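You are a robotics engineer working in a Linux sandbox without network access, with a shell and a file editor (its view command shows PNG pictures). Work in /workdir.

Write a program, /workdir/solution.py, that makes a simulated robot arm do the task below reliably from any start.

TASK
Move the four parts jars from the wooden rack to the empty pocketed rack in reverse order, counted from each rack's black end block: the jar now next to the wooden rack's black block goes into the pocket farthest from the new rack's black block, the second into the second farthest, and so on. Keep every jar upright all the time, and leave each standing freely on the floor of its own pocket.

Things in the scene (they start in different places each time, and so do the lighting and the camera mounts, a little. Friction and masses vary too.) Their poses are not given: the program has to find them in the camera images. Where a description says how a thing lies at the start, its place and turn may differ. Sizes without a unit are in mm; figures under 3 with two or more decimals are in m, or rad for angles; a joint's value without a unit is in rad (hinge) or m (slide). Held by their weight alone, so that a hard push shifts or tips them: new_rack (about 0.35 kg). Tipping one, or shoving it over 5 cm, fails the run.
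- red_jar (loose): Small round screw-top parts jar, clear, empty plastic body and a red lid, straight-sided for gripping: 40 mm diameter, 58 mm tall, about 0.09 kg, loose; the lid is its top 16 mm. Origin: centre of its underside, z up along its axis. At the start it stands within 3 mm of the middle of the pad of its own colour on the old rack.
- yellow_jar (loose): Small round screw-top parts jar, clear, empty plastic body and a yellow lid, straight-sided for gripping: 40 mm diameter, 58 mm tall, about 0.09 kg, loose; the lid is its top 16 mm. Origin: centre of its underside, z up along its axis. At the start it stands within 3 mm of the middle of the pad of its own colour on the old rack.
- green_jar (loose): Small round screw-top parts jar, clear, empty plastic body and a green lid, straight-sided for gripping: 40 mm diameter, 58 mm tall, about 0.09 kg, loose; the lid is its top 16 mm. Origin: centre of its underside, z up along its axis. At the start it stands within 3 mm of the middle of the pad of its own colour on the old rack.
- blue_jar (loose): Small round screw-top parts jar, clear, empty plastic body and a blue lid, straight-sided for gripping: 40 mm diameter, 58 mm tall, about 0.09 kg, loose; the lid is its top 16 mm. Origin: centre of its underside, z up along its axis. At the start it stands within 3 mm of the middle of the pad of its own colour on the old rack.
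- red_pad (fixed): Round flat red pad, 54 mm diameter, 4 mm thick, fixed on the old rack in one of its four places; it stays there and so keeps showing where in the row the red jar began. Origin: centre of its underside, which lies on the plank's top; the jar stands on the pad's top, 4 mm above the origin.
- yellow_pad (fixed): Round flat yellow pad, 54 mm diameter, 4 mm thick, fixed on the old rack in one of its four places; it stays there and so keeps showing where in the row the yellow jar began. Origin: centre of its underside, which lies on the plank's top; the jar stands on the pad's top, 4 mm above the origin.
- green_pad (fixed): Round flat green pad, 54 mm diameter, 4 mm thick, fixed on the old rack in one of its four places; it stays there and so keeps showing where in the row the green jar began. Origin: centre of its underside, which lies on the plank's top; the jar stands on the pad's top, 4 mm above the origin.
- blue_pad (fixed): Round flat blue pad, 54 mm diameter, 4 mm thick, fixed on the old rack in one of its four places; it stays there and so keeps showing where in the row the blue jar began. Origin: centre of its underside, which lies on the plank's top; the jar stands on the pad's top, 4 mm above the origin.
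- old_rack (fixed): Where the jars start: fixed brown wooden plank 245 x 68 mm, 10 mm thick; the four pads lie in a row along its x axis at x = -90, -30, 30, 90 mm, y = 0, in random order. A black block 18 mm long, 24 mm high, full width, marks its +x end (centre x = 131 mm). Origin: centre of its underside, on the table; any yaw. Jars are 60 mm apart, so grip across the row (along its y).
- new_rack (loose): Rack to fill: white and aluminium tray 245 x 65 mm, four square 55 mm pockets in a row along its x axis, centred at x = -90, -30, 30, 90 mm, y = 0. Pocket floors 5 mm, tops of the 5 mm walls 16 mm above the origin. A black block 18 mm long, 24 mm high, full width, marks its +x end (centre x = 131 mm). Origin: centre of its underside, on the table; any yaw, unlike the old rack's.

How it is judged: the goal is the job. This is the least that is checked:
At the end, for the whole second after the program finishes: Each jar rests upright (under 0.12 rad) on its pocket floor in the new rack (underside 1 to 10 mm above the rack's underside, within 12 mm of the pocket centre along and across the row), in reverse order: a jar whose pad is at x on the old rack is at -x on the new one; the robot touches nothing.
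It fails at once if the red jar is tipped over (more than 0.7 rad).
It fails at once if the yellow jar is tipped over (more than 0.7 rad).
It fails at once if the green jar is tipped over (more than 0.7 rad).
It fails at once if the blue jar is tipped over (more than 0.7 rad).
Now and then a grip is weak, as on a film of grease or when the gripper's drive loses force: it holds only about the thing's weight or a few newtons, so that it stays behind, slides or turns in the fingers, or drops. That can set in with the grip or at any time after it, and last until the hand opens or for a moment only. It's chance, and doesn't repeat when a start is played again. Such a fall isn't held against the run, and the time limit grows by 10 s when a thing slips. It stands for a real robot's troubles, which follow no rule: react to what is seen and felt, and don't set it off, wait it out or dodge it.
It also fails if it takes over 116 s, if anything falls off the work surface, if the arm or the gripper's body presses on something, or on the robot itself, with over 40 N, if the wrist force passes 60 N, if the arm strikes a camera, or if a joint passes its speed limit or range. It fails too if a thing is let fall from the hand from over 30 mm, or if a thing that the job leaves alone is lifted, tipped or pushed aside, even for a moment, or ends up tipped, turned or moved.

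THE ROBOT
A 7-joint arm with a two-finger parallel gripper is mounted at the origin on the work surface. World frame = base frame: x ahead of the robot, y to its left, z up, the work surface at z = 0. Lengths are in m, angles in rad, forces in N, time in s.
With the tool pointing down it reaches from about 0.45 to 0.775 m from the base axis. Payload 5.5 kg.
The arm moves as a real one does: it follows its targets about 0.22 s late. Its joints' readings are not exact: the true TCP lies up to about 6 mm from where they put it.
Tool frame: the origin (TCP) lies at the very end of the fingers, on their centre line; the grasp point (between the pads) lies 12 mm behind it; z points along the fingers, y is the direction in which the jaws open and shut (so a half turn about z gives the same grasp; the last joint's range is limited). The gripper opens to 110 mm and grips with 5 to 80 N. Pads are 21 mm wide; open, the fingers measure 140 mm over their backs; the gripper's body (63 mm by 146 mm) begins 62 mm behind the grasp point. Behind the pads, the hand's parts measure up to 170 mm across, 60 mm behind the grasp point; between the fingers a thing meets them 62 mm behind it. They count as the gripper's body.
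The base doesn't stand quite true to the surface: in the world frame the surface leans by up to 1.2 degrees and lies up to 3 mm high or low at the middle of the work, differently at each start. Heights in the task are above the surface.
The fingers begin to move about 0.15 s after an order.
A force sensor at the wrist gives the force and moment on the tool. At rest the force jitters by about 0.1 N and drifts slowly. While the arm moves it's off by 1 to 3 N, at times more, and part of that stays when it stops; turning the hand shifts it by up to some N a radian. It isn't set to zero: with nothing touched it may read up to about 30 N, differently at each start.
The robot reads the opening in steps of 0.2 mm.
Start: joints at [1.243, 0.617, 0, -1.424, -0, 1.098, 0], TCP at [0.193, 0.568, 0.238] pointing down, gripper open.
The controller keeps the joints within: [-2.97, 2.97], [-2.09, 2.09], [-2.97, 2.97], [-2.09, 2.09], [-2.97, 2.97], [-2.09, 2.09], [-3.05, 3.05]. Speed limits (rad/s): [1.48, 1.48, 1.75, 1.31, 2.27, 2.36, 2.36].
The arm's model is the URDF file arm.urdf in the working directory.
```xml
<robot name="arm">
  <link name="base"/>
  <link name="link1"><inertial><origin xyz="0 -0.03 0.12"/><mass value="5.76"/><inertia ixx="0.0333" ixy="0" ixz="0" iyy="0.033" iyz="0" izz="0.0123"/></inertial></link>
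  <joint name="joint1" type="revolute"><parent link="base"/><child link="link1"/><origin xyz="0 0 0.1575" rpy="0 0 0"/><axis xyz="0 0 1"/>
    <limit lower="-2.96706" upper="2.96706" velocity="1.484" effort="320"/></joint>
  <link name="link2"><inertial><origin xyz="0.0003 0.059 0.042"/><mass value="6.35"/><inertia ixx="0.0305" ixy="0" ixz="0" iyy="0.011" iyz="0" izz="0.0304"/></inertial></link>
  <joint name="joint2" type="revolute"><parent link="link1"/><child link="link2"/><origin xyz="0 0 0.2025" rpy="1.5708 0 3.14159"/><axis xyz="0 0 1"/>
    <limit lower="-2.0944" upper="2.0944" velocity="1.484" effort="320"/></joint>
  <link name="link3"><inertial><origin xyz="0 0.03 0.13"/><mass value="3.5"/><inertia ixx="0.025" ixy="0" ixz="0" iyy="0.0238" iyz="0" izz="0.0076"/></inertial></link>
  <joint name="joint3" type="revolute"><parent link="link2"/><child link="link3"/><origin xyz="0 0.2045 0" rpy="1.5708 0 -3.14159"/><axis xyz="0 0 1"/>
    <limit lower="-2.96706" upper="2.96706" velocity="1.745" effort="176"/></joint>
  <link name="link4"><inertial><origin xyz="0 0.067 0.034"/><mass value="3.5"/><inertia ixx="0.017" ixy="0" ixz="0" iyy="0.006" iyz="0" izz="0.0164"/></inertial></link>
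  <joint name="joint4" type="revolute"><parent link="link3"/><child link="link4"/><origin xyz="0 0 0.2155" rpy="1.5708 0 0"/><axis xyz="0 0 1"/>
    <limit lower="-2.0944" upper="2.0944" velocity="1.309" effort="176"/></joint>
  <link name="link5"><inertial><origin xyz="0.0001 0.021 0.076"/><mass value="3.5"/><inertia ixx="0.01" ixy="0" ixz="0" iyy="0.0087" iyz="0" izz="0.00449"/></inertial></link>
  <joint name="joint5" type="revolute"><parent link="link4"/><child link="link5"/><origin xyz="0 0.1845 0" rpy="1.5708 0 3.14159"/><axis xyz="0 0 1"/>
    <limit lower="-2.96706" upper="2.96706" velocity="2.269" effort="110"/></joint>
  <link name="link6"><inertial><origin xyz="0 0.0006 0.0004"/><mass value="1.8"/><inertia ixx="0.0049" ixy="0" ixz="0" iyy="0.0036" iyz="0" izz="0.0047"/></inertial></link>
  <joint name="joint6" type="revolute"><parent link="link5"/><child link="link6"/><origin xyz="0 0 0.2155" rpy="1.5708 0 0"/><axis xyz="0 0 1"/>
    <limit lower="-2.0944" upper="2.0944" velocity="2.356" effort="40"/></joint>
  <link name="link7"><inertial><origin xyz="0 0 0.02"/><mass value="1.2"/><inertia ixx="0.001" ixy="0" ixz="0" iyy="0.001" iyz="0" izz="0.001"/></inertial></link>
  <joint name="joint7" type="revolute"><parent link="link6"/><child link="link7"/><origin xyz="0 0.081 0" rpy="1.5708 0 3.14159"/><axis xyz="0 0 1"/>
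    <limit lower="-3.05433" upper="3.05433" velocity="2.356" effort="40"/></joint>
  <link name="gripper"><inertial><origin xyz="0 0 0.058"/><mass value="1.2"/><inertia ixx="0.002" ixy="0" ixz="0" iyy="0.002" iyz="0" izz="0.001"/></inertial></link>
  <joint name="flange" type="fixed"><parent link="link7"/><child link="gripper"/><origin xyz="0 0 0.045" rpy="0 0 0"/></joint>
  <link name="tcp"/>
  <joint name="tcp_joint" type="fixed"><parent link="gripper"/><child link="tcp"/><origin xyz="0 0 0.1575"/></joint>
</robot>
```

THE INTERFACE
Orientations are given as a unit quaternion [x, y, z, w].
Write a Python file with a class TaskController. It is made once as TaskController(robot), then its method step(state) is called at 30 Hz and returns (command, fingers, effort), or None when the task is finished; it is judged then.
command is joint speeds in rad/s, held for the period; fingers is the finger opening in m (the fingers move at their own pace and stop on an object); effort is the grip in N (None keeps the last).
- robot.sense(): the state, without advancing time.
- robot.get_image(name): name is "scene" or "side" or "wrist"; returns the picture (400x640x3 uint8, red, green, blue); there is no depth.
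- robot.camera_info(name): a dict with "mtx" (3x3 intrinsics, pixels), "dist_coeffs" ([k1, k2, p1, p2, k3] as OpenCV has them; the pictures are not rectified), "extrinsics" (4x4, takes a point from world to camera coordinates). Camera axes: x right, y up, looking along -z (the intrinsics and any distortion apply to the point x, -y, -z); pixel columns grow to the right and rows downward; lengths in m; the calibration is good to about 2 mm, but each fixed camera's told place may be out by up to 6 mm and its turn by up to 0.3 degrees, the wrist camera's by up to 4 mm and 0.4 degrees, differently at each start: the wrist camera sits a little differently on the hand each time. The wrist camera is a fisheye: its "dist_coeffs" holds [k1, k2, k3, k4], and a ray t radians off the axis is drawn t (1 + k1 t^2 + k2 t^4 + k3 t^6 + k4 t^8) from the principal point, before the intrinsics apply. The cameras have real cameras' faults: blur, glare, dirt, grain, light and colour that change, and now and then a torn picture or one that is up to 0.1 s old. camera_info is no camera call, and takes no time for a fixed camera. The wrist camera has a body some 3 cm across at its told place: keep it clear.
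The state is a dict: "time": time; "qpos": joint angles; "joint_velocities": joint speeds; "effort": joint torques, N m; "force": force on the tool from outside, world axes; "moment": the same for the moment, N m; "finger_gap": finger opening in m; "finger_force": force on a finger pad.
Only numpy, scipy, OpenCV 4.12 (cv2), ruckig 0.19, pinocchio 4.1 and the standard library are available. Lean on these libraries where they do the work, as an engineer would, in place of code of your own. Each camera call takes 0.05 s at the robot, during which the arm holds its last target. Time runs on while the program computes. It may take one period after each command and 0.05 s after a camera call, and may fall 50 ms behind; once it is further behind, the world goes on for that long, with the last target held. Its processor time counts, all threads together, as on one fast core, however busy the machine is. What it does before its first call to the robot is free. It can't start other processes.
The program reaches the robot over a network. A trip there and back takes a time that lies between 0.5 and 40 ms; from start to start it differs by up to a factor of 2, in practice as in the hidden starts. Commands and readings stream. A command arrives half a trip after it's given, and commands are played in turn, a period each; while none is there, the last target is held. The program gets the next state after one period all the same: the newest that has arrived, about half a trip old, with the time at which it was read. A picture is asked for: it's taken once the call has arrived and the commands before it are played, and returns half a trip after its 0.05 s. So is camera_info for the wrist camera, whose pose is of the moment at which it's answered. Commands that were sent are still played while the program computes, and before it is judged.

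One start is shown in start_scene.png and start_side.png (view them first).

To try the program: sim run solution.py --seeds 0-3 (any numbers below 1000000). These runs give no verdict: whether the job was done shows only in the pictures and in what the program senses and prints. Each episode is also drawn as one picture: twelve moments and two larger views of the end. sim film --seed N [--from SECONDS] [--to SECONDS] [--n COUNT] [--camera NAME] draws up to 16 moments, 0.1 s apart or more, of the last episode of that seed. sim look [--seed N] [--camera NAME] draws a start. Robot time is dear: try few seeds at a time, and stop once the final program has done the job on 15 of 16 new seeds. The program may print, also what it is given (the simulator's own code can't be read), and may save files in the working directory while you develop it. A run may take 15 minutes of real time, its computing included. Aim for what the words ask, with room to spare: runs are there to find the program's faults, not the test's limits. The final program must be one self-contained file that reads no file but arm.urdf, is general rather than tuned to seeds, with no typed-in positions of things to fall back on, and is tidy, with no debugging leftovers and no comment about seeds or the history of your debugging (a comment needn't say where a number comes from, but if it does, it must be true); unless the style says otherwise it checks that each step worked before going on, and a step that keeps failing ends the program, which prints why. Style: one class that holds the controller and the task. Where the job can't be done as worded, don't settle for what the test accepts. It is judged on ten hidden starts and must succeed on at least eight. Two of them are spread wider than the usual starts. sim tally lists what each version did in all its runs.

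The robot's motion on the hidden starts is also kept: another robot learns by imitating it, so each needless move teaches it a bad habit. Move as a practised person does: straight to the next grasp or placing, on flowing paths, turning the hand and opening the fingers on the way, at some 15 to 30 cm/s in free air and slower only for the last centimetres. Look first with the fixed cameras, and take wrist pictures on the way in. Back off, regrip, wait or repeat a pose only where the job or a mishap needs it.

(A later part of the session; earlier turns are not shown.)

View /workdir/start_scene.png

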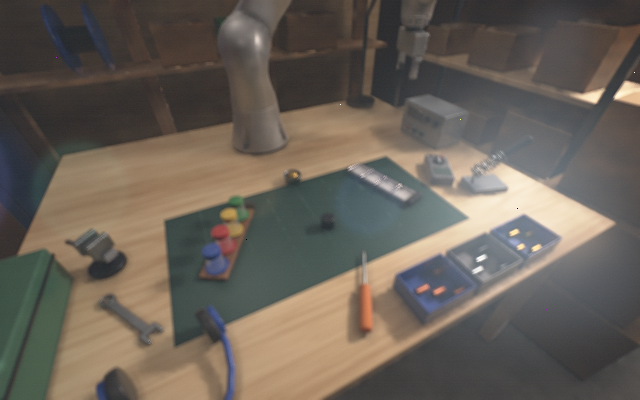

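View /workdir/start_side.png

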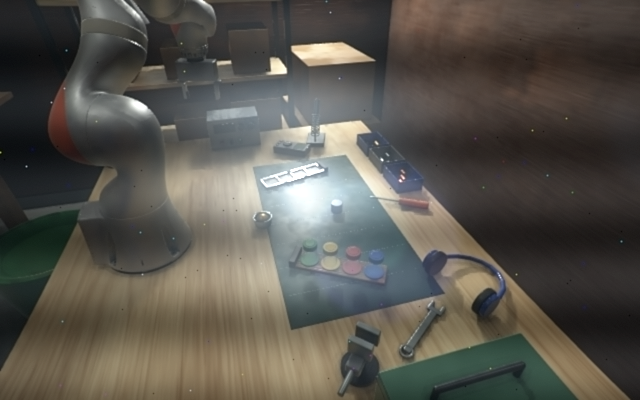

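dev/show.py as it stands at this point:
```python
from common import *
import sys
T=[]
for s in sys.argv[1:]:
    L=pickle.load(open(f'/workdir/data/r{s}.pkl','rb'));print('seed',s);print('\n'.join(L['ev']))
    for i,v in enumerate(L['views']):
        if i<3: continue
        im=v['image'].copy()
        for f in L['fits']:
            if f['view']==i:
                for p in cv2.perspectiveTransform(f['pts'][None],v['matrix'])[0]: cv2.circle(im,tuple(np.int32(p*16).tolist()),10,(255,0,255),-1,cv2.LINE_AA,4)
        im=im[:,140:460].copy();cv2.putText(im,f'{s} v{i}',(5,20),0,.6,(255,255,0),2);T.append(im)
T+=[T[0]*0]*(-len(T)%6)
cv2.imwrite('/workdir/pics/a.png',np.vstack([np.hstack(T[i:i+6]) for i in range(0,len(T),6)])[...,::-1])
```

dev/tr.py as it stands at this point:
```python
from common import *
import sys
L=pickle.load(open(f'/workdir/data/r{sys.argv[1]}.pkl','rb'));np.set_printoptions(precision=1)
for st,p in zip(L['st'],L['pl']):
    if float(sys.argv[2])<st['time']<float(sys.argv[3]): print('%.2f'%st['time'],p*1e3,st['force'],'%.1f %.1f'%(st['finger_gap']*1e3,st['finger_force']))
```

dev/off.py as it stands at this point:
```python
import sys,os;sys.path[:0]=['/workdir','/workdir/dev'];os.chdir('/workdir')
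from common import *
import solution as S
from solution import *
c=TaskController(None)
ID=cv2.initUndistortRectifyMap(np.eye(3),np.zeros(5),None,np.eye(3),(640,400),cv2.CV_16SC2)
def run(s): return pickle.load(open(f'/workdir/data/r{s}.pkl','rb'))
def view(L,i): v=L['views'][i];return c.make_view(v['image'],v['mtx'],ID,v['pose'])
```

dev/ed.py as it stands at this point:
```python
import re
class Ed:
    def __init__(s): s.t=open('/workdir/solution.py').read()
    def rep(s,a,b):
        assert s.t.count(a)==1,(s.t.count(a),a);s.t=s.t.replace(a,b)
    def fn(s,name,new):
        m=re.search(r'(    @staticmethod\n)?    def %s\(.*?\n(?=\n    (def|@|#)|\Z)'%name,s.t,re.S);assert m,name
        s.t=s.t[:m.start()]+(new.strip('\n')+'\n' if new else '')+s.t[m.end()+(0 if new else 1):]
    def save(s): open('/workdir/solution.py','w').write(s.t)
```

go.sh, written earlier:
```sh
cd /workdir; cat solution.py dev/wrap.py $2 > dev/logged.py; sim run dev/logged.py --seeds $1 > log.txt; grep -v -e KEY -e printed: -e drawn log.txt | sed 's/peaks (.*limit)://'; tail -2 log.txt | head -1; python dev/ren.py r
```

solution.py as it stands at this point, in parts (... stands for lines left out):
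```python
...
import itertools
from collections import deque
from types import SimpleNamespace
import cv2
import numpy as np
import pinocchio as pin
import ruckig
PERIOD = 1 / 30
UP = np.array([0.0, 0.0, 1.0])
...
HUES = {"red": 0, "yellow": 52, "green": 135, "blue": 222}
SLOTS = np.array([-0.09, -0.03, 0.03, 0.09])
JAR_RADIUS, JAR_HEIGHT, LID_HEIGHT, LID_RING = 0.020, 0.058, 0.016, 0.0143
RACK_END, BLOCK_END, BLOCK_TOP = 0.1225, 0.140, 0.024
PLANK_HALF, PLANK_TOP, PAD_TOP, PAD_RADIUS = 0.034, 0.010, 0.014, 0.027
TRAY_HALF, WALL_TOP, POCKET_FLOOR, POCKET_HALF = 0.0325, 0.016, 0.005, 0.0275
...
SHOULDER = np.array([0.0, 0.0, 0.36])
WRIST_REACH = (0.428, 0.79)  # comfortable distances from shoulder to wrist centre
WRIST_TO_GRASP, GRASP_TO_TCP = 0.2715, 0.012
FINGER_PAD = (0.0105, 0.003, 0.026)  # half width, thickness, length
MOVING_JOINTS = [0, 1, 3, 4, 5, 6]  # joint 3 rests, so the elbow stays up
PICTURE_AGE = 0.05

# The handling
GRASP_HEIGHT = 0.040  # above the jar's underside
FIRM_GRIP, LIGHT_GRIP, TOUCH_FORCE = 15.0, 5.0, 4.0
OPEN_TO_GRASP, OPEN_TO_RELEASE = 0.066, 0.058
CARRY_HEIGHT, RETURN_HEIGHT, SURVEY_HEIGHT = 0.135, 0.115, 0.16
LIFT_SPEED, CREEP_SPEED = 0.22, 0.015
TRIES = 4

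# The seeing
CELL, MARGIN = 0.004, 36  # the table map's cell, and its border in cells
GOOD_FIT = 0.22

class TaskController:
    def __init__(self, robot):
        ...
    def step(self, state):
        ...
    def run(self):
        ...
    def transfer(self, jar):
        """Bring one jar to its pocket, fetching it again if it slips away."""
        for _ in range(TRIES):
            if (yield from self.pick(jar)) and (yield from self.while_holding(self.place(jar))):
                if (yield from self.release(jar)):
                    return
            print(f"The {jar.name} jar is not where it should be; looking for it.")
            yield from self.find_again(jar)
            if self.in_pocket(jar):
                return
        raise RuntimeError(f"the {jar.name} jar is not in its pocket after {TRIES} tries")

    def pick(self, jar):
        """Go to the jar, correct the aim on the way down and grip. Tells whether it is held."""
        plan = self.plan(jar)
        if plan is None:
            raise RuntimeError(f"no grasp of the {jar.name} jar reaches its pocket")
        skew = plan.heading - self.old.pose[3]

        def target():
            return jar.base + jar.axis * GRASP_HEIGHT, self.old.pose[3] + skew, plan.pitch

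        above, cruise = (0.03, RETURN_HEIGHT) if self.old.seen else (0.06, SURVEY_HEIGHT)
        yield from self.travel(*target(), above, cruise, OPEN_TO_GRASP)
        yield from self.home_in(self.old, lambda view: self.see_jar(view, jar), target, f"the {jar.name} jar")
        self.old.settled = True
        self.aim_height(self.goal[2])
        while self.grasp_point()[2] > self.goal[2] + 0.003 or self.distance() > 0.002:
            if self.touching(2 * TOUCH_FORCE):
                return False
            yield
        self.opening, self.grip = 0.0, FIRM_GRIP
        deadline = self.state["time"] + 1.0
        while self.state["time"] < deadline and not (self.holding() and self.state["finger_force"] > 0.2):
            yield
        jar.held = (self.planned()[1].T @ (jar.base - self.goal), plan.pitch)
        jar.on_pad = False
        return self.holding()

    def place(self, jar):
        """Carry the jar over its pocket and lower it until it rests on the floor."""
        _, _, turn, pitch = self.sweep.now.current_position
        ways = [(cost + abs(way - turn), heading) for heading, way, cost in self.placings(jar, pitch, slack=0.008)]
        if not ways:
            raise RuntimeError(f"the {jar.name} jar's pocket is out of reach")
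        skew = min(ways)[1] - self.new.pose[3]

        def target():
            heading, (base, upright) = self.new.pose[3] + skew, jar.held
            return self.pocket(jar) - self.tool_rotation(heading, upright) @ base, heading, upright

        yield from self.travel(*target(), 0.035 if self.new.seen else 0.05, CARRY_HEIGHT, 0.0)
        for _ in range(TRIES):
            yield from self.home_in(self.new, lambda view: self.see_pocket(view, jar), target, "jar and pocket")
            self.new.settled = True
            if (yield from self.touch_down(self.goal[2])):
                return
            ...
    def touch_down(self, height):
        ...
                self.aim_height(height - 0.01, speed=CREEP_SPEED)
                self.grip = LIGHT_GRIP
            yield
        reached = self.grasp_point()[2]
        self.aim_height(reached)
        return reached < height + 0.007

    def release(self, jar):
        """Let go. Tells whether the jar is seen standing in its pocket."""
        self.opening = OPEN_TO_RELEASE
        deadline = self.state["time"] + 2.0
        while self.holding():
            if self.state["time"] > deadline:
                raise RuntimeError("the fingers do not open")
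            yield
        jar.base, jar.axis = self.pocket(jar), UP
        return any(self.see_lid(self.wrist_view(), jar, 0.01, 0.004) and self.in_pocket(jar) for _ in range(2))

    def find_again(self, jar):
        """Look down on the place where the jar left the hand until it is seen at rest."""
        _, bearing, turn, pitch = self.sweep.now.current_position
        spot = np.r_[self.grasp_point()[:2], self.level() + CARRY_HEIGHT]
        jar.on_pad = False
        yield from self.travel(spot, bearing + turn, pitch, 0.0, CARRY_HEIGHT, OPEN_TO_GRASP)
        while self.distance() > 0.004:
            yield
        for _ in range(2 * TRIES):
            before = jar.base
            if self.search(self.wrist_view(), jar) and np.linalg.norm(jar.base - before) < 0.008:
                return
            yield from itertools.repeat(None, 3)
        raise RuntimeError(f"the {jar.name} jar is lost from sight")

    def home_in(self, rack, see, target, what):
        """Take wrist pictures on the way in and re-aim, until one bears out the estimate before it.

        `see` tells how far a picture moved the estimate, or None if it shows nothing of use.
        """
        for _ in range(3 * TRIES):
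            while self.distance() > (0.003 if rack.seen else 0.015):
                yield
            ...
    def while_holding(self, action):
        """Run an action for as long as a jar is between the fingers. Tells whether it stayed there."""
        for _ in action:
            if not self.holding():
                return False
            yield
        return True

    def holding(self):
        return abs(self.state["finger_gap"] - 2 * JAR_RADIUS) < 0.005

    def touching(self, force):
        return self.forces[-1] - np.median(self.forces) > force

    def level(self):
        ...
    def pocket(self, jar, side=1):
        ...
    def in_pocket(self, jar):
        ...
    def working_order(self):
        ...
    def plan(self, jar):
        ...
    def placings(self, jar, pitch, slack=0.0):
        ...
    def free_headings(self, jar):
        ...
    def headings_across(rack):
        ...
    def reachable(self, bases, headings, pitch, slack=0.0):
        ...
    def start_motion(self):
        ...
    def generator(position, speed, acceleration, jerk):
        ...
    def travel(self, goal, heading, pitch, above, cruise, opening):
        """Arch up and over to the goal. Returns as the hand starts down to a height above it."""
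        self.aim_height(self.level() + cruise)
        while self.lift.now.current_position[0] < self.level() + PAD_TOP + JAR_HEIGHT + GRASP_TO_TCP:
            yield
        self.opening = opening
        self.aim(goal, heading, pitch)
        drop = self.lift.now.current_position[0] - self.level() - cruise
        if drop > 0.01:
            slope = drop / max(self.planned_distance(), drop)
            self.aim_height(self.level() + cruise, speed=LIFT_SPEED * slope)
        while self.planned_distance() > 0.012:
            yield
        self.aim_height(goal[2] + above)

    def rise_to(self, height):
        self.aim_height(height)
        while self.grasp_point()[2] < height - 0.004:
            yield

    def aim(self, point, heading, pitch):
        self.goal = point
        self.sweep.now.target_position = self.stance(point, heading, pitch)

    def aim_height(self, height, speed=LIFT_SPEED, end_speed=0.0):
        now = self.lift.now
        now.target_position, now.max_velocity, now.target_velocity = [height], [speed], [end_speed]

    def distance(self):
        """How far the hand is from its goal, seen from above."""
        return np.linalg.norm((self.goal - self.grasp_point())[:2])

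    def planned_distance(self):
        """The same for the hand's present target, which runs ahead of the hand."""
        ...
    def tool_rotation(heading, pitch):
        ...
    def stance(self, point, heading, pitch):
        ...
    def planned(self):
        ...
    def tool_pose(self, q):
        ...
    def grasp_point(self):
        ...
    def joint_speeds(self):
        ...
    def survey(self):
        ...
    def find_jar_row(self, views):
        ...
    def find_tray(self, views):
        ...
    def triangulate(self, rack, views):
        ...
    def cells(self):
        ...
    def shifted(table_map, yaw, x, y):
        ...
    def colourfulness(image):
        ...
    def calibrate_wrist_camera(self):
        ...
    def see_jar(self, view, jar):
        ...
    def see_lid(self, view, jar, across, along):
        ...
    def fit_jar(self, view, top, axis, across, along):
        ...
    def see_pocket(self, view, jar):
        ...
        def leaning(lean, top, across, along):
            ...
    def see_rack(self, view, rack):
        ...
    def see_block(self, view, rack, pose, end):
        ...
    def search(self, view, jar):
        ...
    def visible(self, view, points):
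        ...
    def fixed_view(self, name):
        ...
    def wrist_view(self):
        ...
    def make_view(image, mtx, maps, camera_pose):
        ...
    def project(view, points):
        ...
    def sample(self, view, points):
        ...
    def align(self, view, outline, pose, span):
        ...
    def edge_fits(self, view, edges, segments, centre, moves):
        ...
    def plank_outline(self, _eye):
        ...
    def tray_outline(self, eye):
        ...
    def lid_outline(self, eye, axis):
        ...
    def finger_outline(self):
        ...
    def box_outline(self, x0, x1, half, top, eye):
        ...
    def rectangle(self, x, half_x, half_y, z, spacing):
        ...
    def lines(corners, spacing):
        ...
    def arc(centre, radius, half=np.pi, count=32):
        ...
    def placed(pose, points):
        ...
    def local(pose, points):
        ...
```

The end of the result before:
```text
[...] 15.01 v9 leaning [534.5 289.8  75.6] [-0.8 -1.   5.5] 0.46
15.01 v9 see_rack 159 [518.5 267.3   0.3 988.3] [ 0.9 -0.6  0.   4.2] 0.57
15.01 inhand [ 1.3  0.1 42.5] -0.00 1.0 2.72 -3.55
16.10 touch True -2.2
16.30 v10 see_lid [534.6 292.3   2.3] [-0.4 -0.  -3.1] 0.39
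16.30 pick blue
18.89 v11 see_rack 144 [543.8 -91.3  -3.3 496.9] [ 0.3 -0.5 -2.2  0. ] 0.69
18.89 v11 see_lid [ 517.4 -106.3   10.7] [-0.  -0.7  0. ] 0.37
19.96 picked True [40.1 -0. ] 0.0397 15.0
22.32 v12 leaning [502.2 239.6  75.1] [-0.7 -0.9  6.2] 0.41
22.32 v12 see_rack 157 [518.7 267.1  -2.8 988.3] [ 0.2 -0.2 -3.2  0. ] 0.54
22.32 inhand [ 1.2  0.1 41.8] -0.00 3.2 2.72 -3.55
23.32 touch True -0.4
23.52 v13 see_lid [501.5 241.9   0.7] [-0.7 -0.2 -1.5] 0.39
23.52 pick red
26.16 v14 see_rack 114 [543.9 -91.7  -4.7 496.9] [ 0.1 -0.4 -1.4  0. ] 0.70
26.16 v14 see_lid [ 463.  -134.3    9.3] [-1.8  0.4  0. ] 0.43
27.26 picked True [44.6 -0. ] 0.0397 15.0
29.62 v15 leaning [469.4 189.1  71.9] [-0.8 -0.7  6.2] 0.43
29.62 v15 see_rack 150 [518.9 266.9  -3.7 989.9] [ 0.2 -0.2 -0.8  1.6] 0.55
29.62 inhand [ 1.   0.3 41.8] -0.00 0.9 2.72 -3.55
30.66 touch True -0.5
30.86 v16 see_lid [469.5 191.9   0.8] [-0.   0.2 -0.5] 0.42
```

```bash
cd /workdir; python dev/show.py 5
```

View /workdir/pics/a.png

View /workdir/pics/film_44_5.png

```text
seed 5
0.00 v0 calibrate_wrist_camera 168 [-1.6 -2.1  1.4  0. ] [-1.6 -2.1  1.4  0. ] 0.51
0.00 survey -0.86 -0.20 ['red', 'yellow', 'blue', 'green']
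0.00 pick red
4.60 v3 see_rack 130 [ 586.8 -279.    -3.3 1772.5] [ -1.4  -0.5   0.5 -42.7] 0.65
4.60 v3 see_block 51 [ 587.2 -280.2   -3.3 1772.5] [ 0.4 -1.2 -0.   0. ] 0.56
4.60 v3 see_lid [ 606.6 -366.7   10.7] [1.9 0.5 0. ] 0.38
4.96 v4 see_rack 104 [ 587.1 -278.    -6.4 1774.1] [ 0.4  1.  -3.   1.7] 0.64
4.96 v4 see_block 51 [ 587.8 -279.5   -6.4 1774.1] [ 0.6 -1.5 -0.   0. ] 0.60
4.96 v4 see_lid [ 607.2 -365.9    7.6] [1.9 0.2 0. ] 0.43
6.22 picked True [-47.3   0. ] 0.0397 15.0
8.79 v5 leaning [724.4 193.3  90.3] [-2.2 -0.4  5.3] 0.48
8.79 v5 see_rack 104 [642.  175.9   3.  274.4] [ 5.1 -7.3  2.8 46.5] 0.64
8.79 v5 see_block 49 [641.8 175.7   3.  274.4] [-0.2 -0.2  0.   0. ] 0.06
8.79 inhand [ 2.3  0.1 42.7] -0.00 inf -6.40 -1.54
9.34 v6 leaning [726.6 201.2  55.4] [-2.2 -0.4  5.3] 0.47
9.34 v6 see_rack 92 [641.9 175.7   1.1 260.9] [ -0.1  -0.2  -1.9 -13.5] 0.59
9.34 v6 see_block 49 [641.2 175.9   1.1 260.9] [-0.7  0.2  0.   0. ] 0.06
9.34 inhand [ 2.2  0.2 42.7] 0.00 2.4 -6.40 -2.89
10.44 touch True 0.2
10.64 v7 see_lid [728.6 198.6   5.6] [-0.2 -0.3 -0.5] 0.45
10.64 pick yellow
13.33 v8 see_rack 142 [ 586.5 -279.1   -6.1 1774.1] [-0.6 -1.1  0.3  0. ] 0.67
13.33 v8 see_lid [ 591.1 -309.4    7.9] [-1.5 -0.9  0. ] 0.58
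14.46 picked True [-50.7  -0. ] 0.0397 15.0
17.06 v9 leaning [671.2 181.3  78.1] [-0.1  0.2  7.1] 0.47
17.06 v9 see_rack 151 [641.9 174.2   2.3 266.5] [ 0.1 -1.4  1.1  5.5] 0.62
17.06 inhand [ 0.1  0.2 40.9] -0.00 1.7 -6.40 -2.89
18.05 touch True -0.4
18.25 v10 see_lid [670.3 181.7   6.3] [-0.6 -0.5 -0.9] 0.46
18.25 pick blue
20.78 v11 see_rack 144 [ 585.2 -279.7   -5.7 1771.9] [-1.3 -0.6  0.3 -2.2] 0.68
20.78 v11 see_lid [ 580.1 -248.3    8.3] [0.9 2.  0. ] 0.53
21.92 picked True [-55.3  -0. ] 0.0397 15.0
24.35 v12 leaning [611.8 164.   76.9] [-1.9 -0.3  6.1] 0.49
24.35 v12 see_rack 150 [642.  173.6   0.4 269.1] [ 0.  -0.7 -1.9  2.7] 0.62
24.35 inhand [ 1.9  0.2 41.9] -0.00 2.0 -6.40 -2.89
25.42 touch True -0.6
25.62 v13 see_lid [612.7 165.2   4. ] [-0.4 -0.4 -1.4] 0.50
25.62 pick green
27.98 v14 see_rack 108 [ 584.3 -280.1   -4.9 1771.9] [-0.9 -0.4  0.9  0. ] 0.71
27.98 v14 see_lid [ 565.6 -190.3    9.1] [-0.7  1.5  0. ] 0.56
29.07 picked True [-59.9  -0. ] 0.0397 15.0
29.63 LOST [ 565.9 -190.1   88.9]
29.63 v15 search True [ 589.3 -275.6   13.2] [-24.   41.5  87.8]
30.22 v16 search True [ 564.8 -190.1    6.4] [  0.   0. 100.]
30.63 v17 search True [ 564.3 -190.1    5.4] [  0.   0. 100.]
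30.63 pick green
32.22 v18 see_lid [ 564.2 -190.4    7.2] [-0.2 -0.3  1.8] 0.50
33.31 picked True [ 0.2 -0. ] 0.0397 15.0
35.58 v19 leaning [557.1 147.9  79.7] [0.9 0.3 9.5] 0.43
35.58 v19 see_rack 143 [642.2 172.5   1.2 267.5] [ 0.2 -1.1  0.8 -1.6] 0.64
35.58 inhand [-0.9  0.1 38.5] -0.00 1.2 -6.40 -2.89
36.67 touch True -0.5
36.87 v20 see_lid [554.6 148.5   4.9] [-0.8 -0.3 -1.3] 0.42
```

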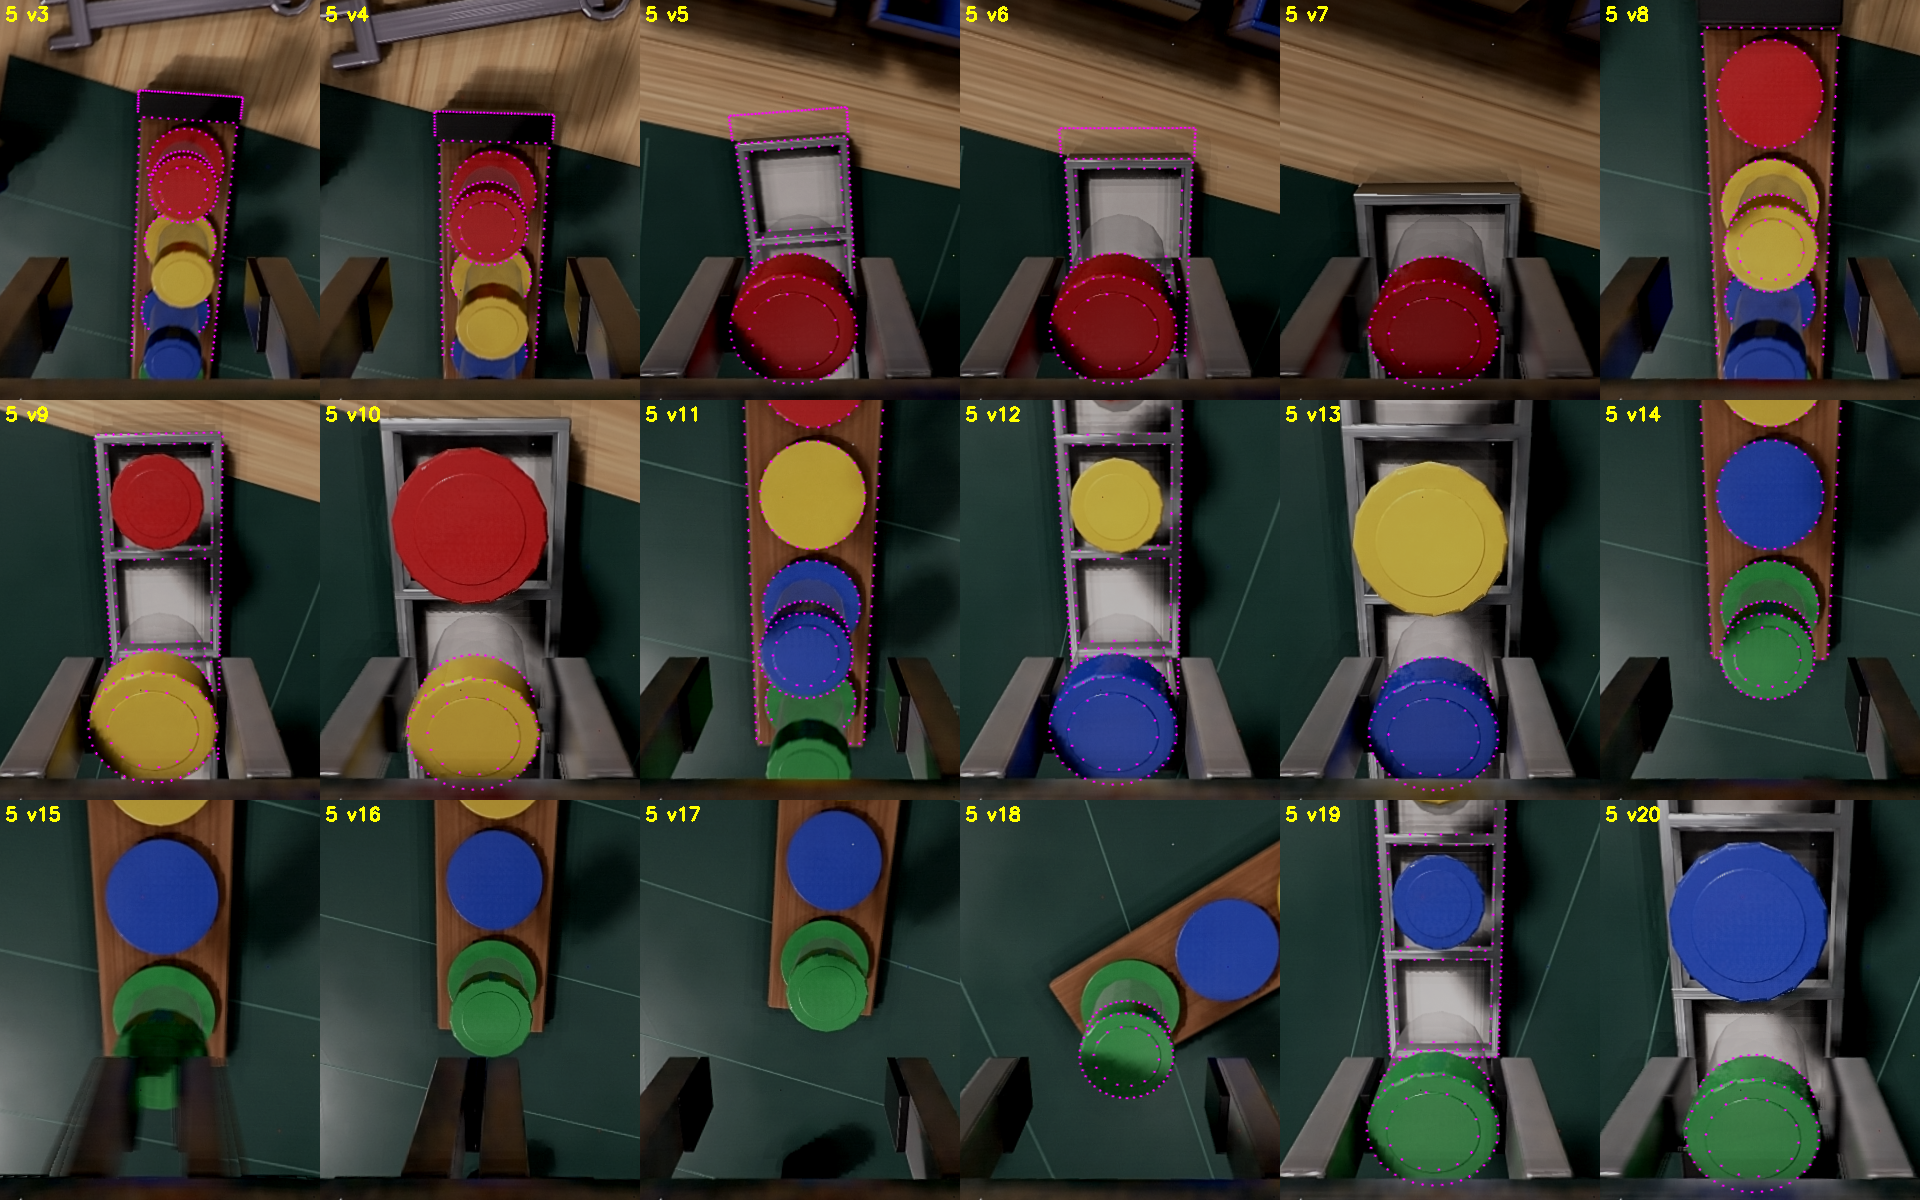

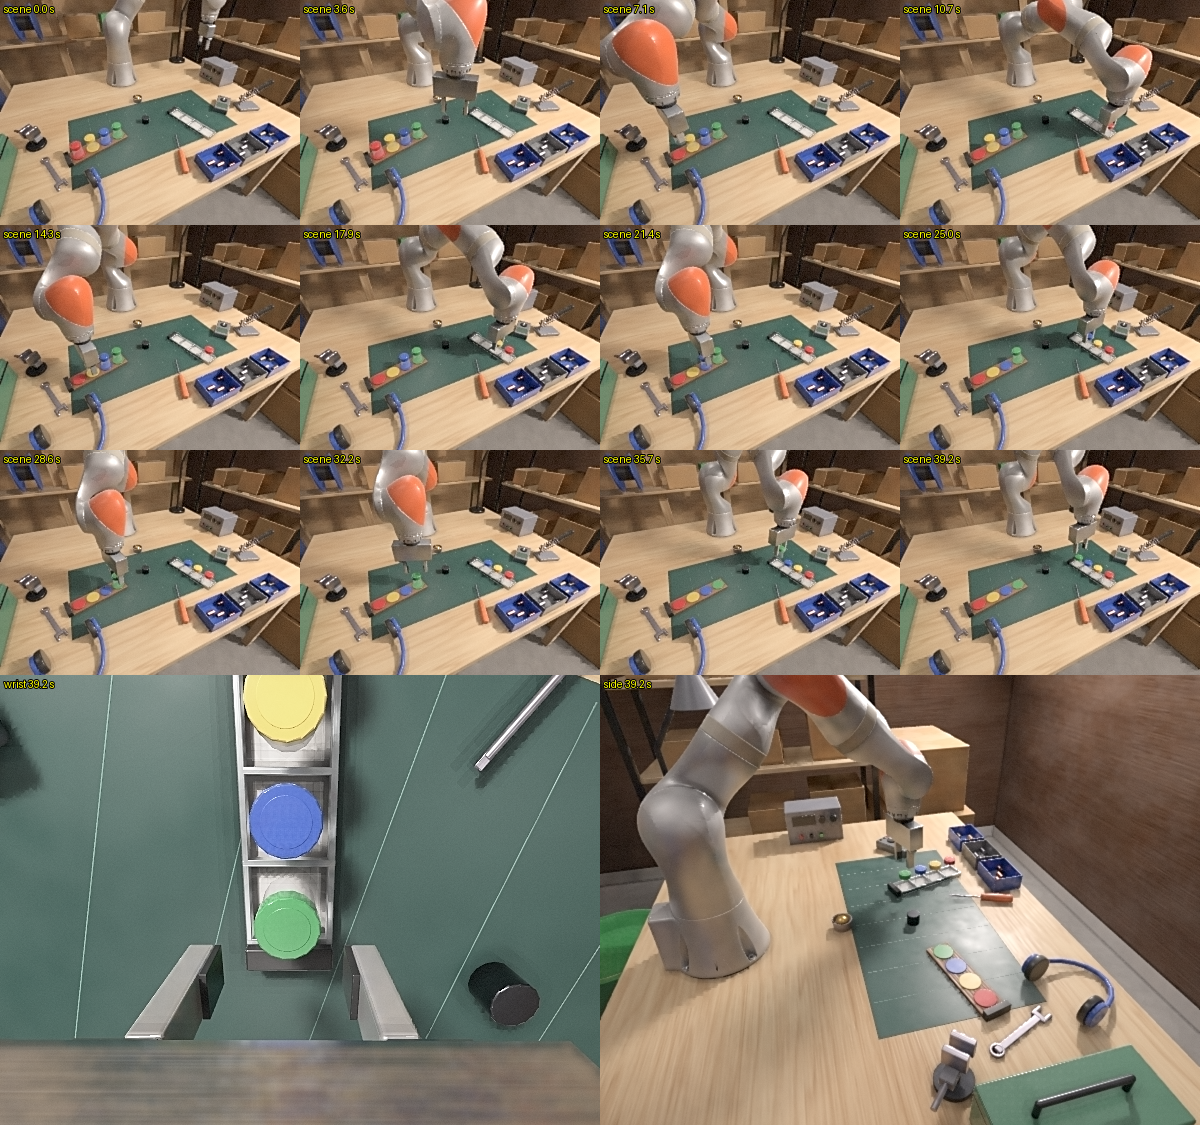

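```bash
cd /workdir; python dev/tr.py 5 29.0 29.7; cat > dev/drop.py <<'E'

_W=TaskController
class TaskController(_W):
    """Dev fault injection: let go once per jar somewhere along the carry."""
    dropped=set();until=-1;carry=None;rng=np.random.default_rng()
    def place(s,j):
        if j.name not in s.dropped:
            s.dropped.add(j.name);d=np.linalg.norm((s.pocket(j)-j.base)[:2]);s.carry=(j.base.copy(),[d*.5,.03,d-.03,d-.005][len(s.dropped)-1])
        yield from super().place(j)
    def step(s,st):
        r=super().step(st)
        if r and s.carry and np.linalg.norm((s.grasp_point()-s.carry[0])[:2])>s.carry[1]-.02:
            s.carry=None;s.until=st['time']+.2;s.ev('DROP');s.dump()
        if r and st['time']<s.until: return r[0],.043,r[2]
        return r
E
bash dev/go.sh 6 dev/drop.py; python dev/show.py 6 | grep -v see_
```

```text
29.03 [ 565.6 -190.3   49.1  565.6 -190.3   49.5    0. ] [  2.8 -11.   -1.8] 48.9 0.0
29.07 [ 565.6 -190.3   49.2  565.6 -190.4   49.4    0. ] [  1.2 -11.5   1.6] 39.7 15.0
29.10 [ 565.6 -190.3   49.5  565.6 -190.4   49.4    0. ] [  1.8 -10.6   3.2] 39.7 15.0
29.13 [ 565.6 -190.3   50.5  565.6 -190.4   49.4    0. ] [  1.3 -10.6   4.5] 39.7 15.0
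29.17 [ 565.6 -190.3   52.3  565.6 -190.4   49.4    0. ] [  1.1 -10.5   4.9] 39.7 15.0
29.20 [ 565.6 -190.3   55.1  565.6 -190.4   49.4    0. ] [  1.5 -10.7   3.1] 39.7 15.0
29.23 [ 565.6 -190.3   58.9  565.6 -190.3   49.5    0. ] [  3.  -11.   -3.2] 39.7 15.0
29.27 [ 565.6 -190.3   63.7  565.5 -190.3   49.7    0. ] [  3.1 -10.9  -3.5] 39.7 11.2
29.30 [ 565.6 -190.3   69.5  565.5 -190.3   50.2    0. ] [  3.  -11.   -3.1] 39.9 4.8
29.33 [ 565.6 -190.3   76.1  565.5 -190.3   51.3    0. ] [  2.9 -10.7  -3.1] 39.9 3.8
29.37 [ 565.6 -190.3   83.2  565.5 -190.3   52.9    0. ] [  2.5 -11.1  -3.5] 39.9 3.6
29.40 [ 565.6 -190.3   90.5  565.4 -190.3   55.1    0. ] [  3.3 -11.5  -4. ] 39.9 3.6
29.43 [ 565.6 -190.3   97.9  565.4 -190.3   58.1    0. ] [  2.4 -10.7  -4.1] 39.9 3.6
29.47 [ 565.6 -190.1  105.1  565.5 -190.3   61.8    0. ] [  2.8 -11.   -4. ] 39.9 3.6
29.50 [ 565.8 -189.5  112.   565.5 -190.3   66.2    0. ] [  2.7 -10.4  -3.6] 39.9 3.6
29.53 [ 566.1 -188.3  118.2  565.6 -190.3   71.3    0. ] [  3.7 -11.4  -4.1] 39.9 3.6
29.57 [ 566.6 -186.3  123.5  565.6 -190.4   76.8    0. ] [  3.  -11.   -2.6] 39.7 3.6
29.60 [ 567.4 -183.5  127.8  565.7 -190.3   82.7    0. ] [  2.8 -11.3  -1.8] 36.4 0.0
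29.63 [ 568.3 -179.8  131.   565.9 -190.1   88.9   66. ] [  2.9 -11.7  -2.2] 18.1 0.0
seed 6: ran (13.35 s, 2.53 s of it while the program computed)
   {'wrist_N': 4.76, 'joint_speed': 0.46}
    The red jar is not where it should be; looking for it.
    Stopped: the red jar is lost from sight
1 run
seed 6 drawn, picture: /workdir/pics/film_45_6.png
seed 6
0.00 v0 calibrate_wrist_camera 168 [ 1.2 -2.5 -3.7  0. ] [ 1.2 -2.5 -3.7  0. ] 0.59
0.00 survey -0.46 -0.46 ['green', 'blue', 'yellow', 'red']
0.00 pick red
4.70 picked True [-80.5   0. ] 0.0400 1.1
6.30 DROP
6.73 LOST [686.5  -3.1 137.5]
8.17 v6 search False [498.  342.7  15.9] [  0.   0. 100.]
8.62 v7 search False [498.  342.7  15.9] [  0.   0. 100.]
9.07 v8 search False [498.  342.7  15.9] [  0.   0. 100.]
9.53 v9 search False [498.  342.7  15.9] [  0.   0. 100.]
9.99 v10 search False [498.  342.7  15.9] [  0.   0. 100.]
10.43 v11 search False [498.  342.7  15.9] [  0.   0. 100.]
10.90 v12 search False [498.  342.7  15.9] [  0.   0. 100.]
11.38 v13 search False [498.  342.7  15.9] [  0.   0. 100.]
```

```bash
cd /workdir; sim film --seed 6 --from 6.3 --to 8.3 --n 12 --camera wrist; python - <<'E'
import sys;sys.path.insert(0,'dev')
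from off import *
L=run(6);cv2.imwrite('pics/a.png',np.hstack(L['end'])[...,::-1])
E
python dev/tr.py 6 6.3 7.6
```

View /workdir/pics/a.png

```text
picture: /workdir/pics/part_0_6.png
6.33 [676.6  43.5 137.5 649.6 128.6 137.5   0. ] [-3.9  8.4  0.3] 39.7 14.9
6.37 [679.3  32.3 137.5 653.6 118.1 137.5   0. ] [-3.9  7.9  0.6] 39.7 14.9
6.40 [681.7  21.1 137.5 657.5 107.5 137.5   0. ] [-4.3  8.5  0.6] 39.7 14.9
6.43 [684.    9.7 137.5 661.2  96.8 137.5   0. ] [-3.8  9.1  0.4] 39.7 14.9
6.47 [686.1  -1.7 137.5 664.7  86.1 137.5   0. ] [-3.7  7.6 -0.1] 39.7 14.9
6.50 [688.  -13.2 137.5 668.1  75.2 137.5   0. ] [-3.8  8.2  1. ] 41.4 0.0
6.53 [689.7 -24.7 137.5 671.3  64.3 137.5   0. ] [-4.1  7.5  0.8] 42.1 0.0
6.57 [691.2 -36.3 137.5 674.3  53.2 137.5   0. ] [-3.8  6.7  1.1] 42.6 0.0
6.60 [692.6 -47.9 137.5 677.1  42.1 137.5   0. ] [-3.7  6.2  0.5] 42.7 0.0
6.63 [693.7 -59.7 137.5 679.7  30.9 137.5   0. ] [-4.5  6.6  0.3] 42.9 0.0
6.67 [694.6 -71.3 137.5 682.2  19.6 137.5   0. ] [-3.9  7.   1.1] 42.9 0.0
6.70 [695.4 -82.8 137.5 684.4   8.3 137.5   0. ] [-3.8  8.6  0.2] 38.2 0.0
6.73 [696.  -93.8 137.5 686.5  -3.1 137.5  66. ] [-3.   8.7  1.4] 28.7 0.0
6.77 [ 696.4 -104.   137.5  688.4  -14.6  137.5   66. ] [-2.8  8.1  0.6] 17.1 0.0
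6.80 [ 696.6 -113.3  137.5  690.1  -26.1  137.5   66. ] [-2.9  7.8  2.4] 8.5 0.0
6.83 [ 696.3 -121.4  137.5  691.6  -37.7  137.5   66. ] [-2.7  7.6  2.3] 4.2 0.0
6.87 [ 695.6 -128.3  137.5  692.9  -49.1  137.5   66. ] [-3.   6.4  1.2] 2.1 0.0
6.90 [ 694.5 -134.   137.5  694.   -60.4  137.5   66. ] [-3.6  5.5  1.2] 1.1 0.0
6.93 [ 693.2 -138.6  137.5  694.8  -71.3  137.5   66. ] [-3.4  6.8  2.5] 5.9 0.0
6.97 [ 691.9 -142.1  137.5  695.4  -81.7  137.5   66. ] [-3.1  6.   2.3] 15.3 0.0
7.00 [ 690.6 -144.4  137.5  695.8  -91.5  137.5   66. ] [-4.3  5.6  1.6] 27.0 0.0
7.03 [ 689.6 -145.7  137.5  695.8 -100.5  137.5   66. ] [-4.1  6.4  1.4] 39.9 0.0
7.07 [ 688.8 -145.9  137.5  695.5 -108.7  137.5   66. ] [-3.8  6.3  1.7] 52.2 0.0
7.10 [ 688.2 -145.   137.5  694.9 -116.   137.5   66. ] [-4.2  5.9  1.6] 59.2 0.0
7.13 [ 687.8 -143.   137.5  694.2 -122.3  137.5   66. ] [-3.8  5.8  2. ] 62.7 0.0
7.17 [ 687.7 -140.   137.5  693.3 -127.6  137.5   66. ] [-3.9  4.9  1.3] 64.3 0.0
7.20 [ 687.7 -135.9  137.5  692.5 -131.8  137.5   66. ] [-3.7  5.   0.9] 65.2 0.0
7.23 [ 688.  -130.7  137.5  691.6 -135.   137.5   66. ] [-4.5  5.3  0.8] 65.5 0.0
7.27 [ 688.4 -124.5  137.5  690.8 -137.2  137.5   66. ] [-4.4  5.5  1.1] 65.8 0.0
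7.30 [ 688.9 -117.2  137.5  690.1 -138.3  137.5   66. ] [-4.4  5.4  2. ] 65.8 0.0
7.33 [ 689.5 -108.9  137.5  689.6 -138.2  137.5   66. ] [-4.5  5.4  1.6] 66.0 0.0
7.37 [ 690.1  -99.8  137.5  689.2 -137.2  137.5   66. ] [-4.6  5.   1.6] 66.0 0.0
7.40 [ 690.7  -90.1  137.5  689.  -135.1  137.5   66. ] [-4.2  5.4  1.8] 66.0 0.0
7.43 [ 691.2  -80.1  137.5  688.9 -131.9  137.5   66. ] [-4.2  5.5  1.7] 66.0 0.0
7.47 [ 691.5  -69.9  137.5  689.  -127.7  137.5   66. ] [-4.3  4.3  1.4] 66.0 0.0
7.50 [ 691.7  -59.8  137.5  689.3 -122.5  137.5   66. ] [-4.4  4.7  0.5] 66.0 0.0
7.53 [ 691.7  -50.1  137.5  689.6 -116.3  137.5   66. ] [-4.5  4.9  0.7] 66.0 0.0
7.57 [ 691.6  -41.   137.5  690.  -109.3  137.5   66. ] [-4.8  4.7  1. ] 66.0 0.0
```

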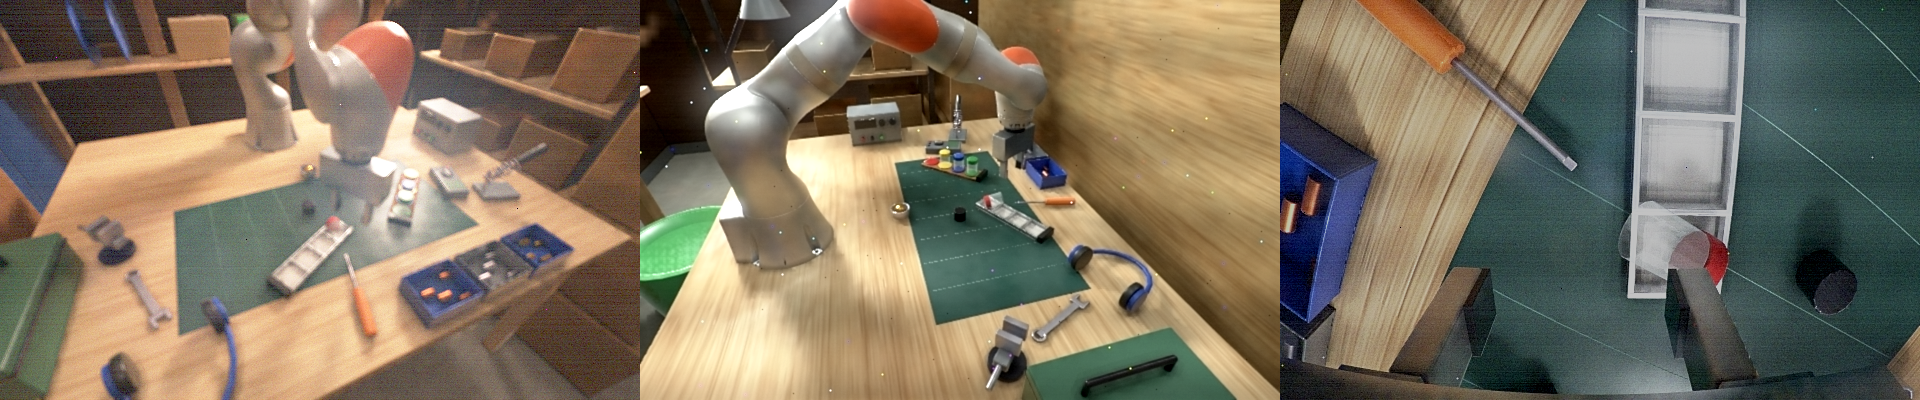

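```bash
cd /workdir/dev; python - <<'E'
from ed import *
e=Ed()
e.rep("LIFT_SPEED, CREEP_SPEED = 0.22, 0.015","SWEEP_SPEED, LIFT_SPEED, CREEP_SPEED = 0.26, 0.22, 0.015")
e.rep('''        self.opening, self.grip = 0.0, FIRM_GRIP
        deadline = self.state["time"] + 1.0
        while self.state["time"] < deadline and not (self.holding() and self.state["finger_force"] > 0.2):
            yield
        jar.held = (self.planned()[1].T @ (jar.base - self.goal), plan.pitch)
        jar.on_pad = False
        return self.holding()
''','''        jar.held = (self.planned()[1].T @ (jar.base - self.goal), plan.pitch)
        jar.on_pad = False
        return (yield from self.take_hold())

    def take_hold(self):
        """Grip and start to lift, but set down and grip anew if the grip feels weak."""
        height = self.goal[2]
        for _ in range(TRIES):
            self.opening, self.grip = 0.0, FIRM_GRIP
            if (yield from self.wait_for(self.firm, 0.8)):
                self.aim_height(self.level() + CARRY_HEIGHT)
                while self.firm() and not self.above_jars():
                    yield
            if self.firm() or not self.holding():
                return self.holding()
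            print("The grip is weak; gripping again.")
            self.aim_height(height)
            yield from itertools.repeat(None, 15)
            yield from self.wait_for(lambda: self.grasp_point()[2] < height + 0.002, 1.5)
            yield from self.let_go()
        raise RuntimeError("the grip stays weak")
''')
e.fn('release','''
    def release(self, jar):
        """Let go. Tells whether the jar is seen standing in its pocket."""
        yield from self.let_go()
        jar.base, jar.axis = self.pocket(jar), UP
        return any(self.see_lid(self.wrist_view(), jar, 0.01, 0.004) and self.in_pocket(jar) for _ in range(2))

    def let_go(self):
        self.opening = OPEN_TO_RELEASE
        if not (yield from self.wait_for(lambda: self.state["finger_gap"] > 2 * JAR_RADIUS + 0.005, 2.0)):
            raise RuntimeError("the fingers do not open")
''')
e.rep('''            self.aim_height(height)
            yield from itertools.repeat(None, 15)''','''            self.aim_height(height)
            self.grip = LIGHT_GRIP
            yield from itertools.repeat(None, 15)''')
e.fn('find_again','''
    def find_again(self, jar):
        """Look down on the place where the jar left the hand, from higher up if need be."""
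        _, bearing, turn, _ = self.sweep.now.current_position
        spot = self.grasp_point()
        for height, opening in ((CARRY_HEIGHT, OPEN_TO_GRASP), (2 * CARRY_HEIGHT, 0.11)):
            goal = np.r_[spot[:2], self.level() + height]
            yield from self.travel(goal, bearing + turn, 0.0, 0.0, height, opening)
            yield from self.wait_for(lambda: np.linalg.norm(self.grasp_point() - self.goal) < 0.006, 2.0)
            for _ in range(3):
                before = jar.base
                if self.search(self.wrist_view(), jar) and np.linalg.norm(jar.base - before) < 0.008:
                    home = self.placed(self.old.pose, [jar.slot, 0, PAD_TOP])
                    jar.on_pad = np.linalg.norm((jar.base - home)[:2]) < 0.005
                    return
                yield
        raise RuntimeError(f"the {jar.name} jar is not standing anywhere in sight")
''')
e.rep('''    def holding(self):''','''    def wait_for(self, condition, seconds):
        deadline = self.state["time"] + seconds
        while not condition() and self.state["time"] < deadline:
            yield
        return condition()

    def firm(self):
        return self.holding() and self.state["finger_force"] > 0.6 * FIRM_GRIP

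    def holding(self):''')
e.rep("while self.lift.now.current_position[0] < self.level() + PAD_TOP + JAR_HEIGHT + GRASP_TO_TCP:","while not self.above_jars():")
e.rep('''    def rise_to(''','''    def above_jars(self):
        return self.lift.now.current_position[0] > self.level() + PAD_TOP + JAR_HEIGHT + GRASP_TO_TCP

    def rise_to(''')
e.fn('aim','''
    def aim(self, point, heading, pitch):
        """Send the hand over a point, or as near to it as the arm reaches."""
        now = self.sweep.now
        now.target_position = self.stance(point, heading, pitch)
        radius = (now.current_position[0] + now.target_position[0]) / 2
        now.max_velocity = [0.7 * SWEEP_SPEED, SWEEP_SPEED / radius, *now.max_velocity[2:]]
        self.goal = self.hand_at(now.target_position, point[2])[0]
''')
e.fn('planned','''
    def hand_at(self, stance, height):
        """The grasp point and tool rotation for a stance."""
        radius, bearing, turn, pitch = stance
        rotation = self.tool_rotation(bearing + turn, pitch)
        xy = radius * np.array([np.cos(bearing), np.sin(bearing)]) + WRIST_TO_GRASP * rotation[:2, 2]
        return np.r_[xy, height], rotation

    def planned(self):
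        return self.hand_at(self.sweep.now.current_position, self.lift.now.current_position)
''')
e.save()
E
cd ..; bash dev/go.sh 6-13
```

```text
seed 6: ran (33.16 s, 0.21 s of it while the program computed)
   {'wrist_N': 10.99, 'joint_speed': 0.4}
    All four jars stand in their pockets.
seed 7: ran (35.99 s, 0.13 s of it while the program computed)
   {'wrist_N': 10.46, 'joint_speed': 0.33}
    All four jars stand in their pockets.
seed 8: ran (34.78 s, 0.14 s of it while the program computed)
   {'wrist_N': 9.61, 'joint_speed': 0.49}
    All four jars stand in their pockets.
seed 9: ran (40.18 s, 0.15 s of it while the program computed)
   {'wrist_N': 10.8, 'joint_speed': 0.55}
    All four jars stand in their pockets.
seed 10: ran (34.89 s, 0.16 s of it while the program computed)
   {'wrist_N': 8.82, 'joint_speed': 0.66}
    All four jars stand in their pockets.
seed 11: ran (32.2 s, 0.15 s of it while the program computed)
   {'wrist_N': 9.97, 'joint_speed': 0.44}
    All four jars stand in their pockets.
seed 12: ran (40.51 s, 0.2 s of it while the program computed)
   {'wrist_N': 10.66, 'joint_speed': 0.32}
    All four jars stand in their pockets.
seed 13: ran (39.42 s, 0.22 s of it while the program computed)
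   {'wrist_N': 10.73, 'joint_speed': 0.68}
    The grip is weak; gripping again.
    All four jars stand in their pockets.
8 run
seed 13 drawn, picture: /workdir/pics/film_53_13.png
```

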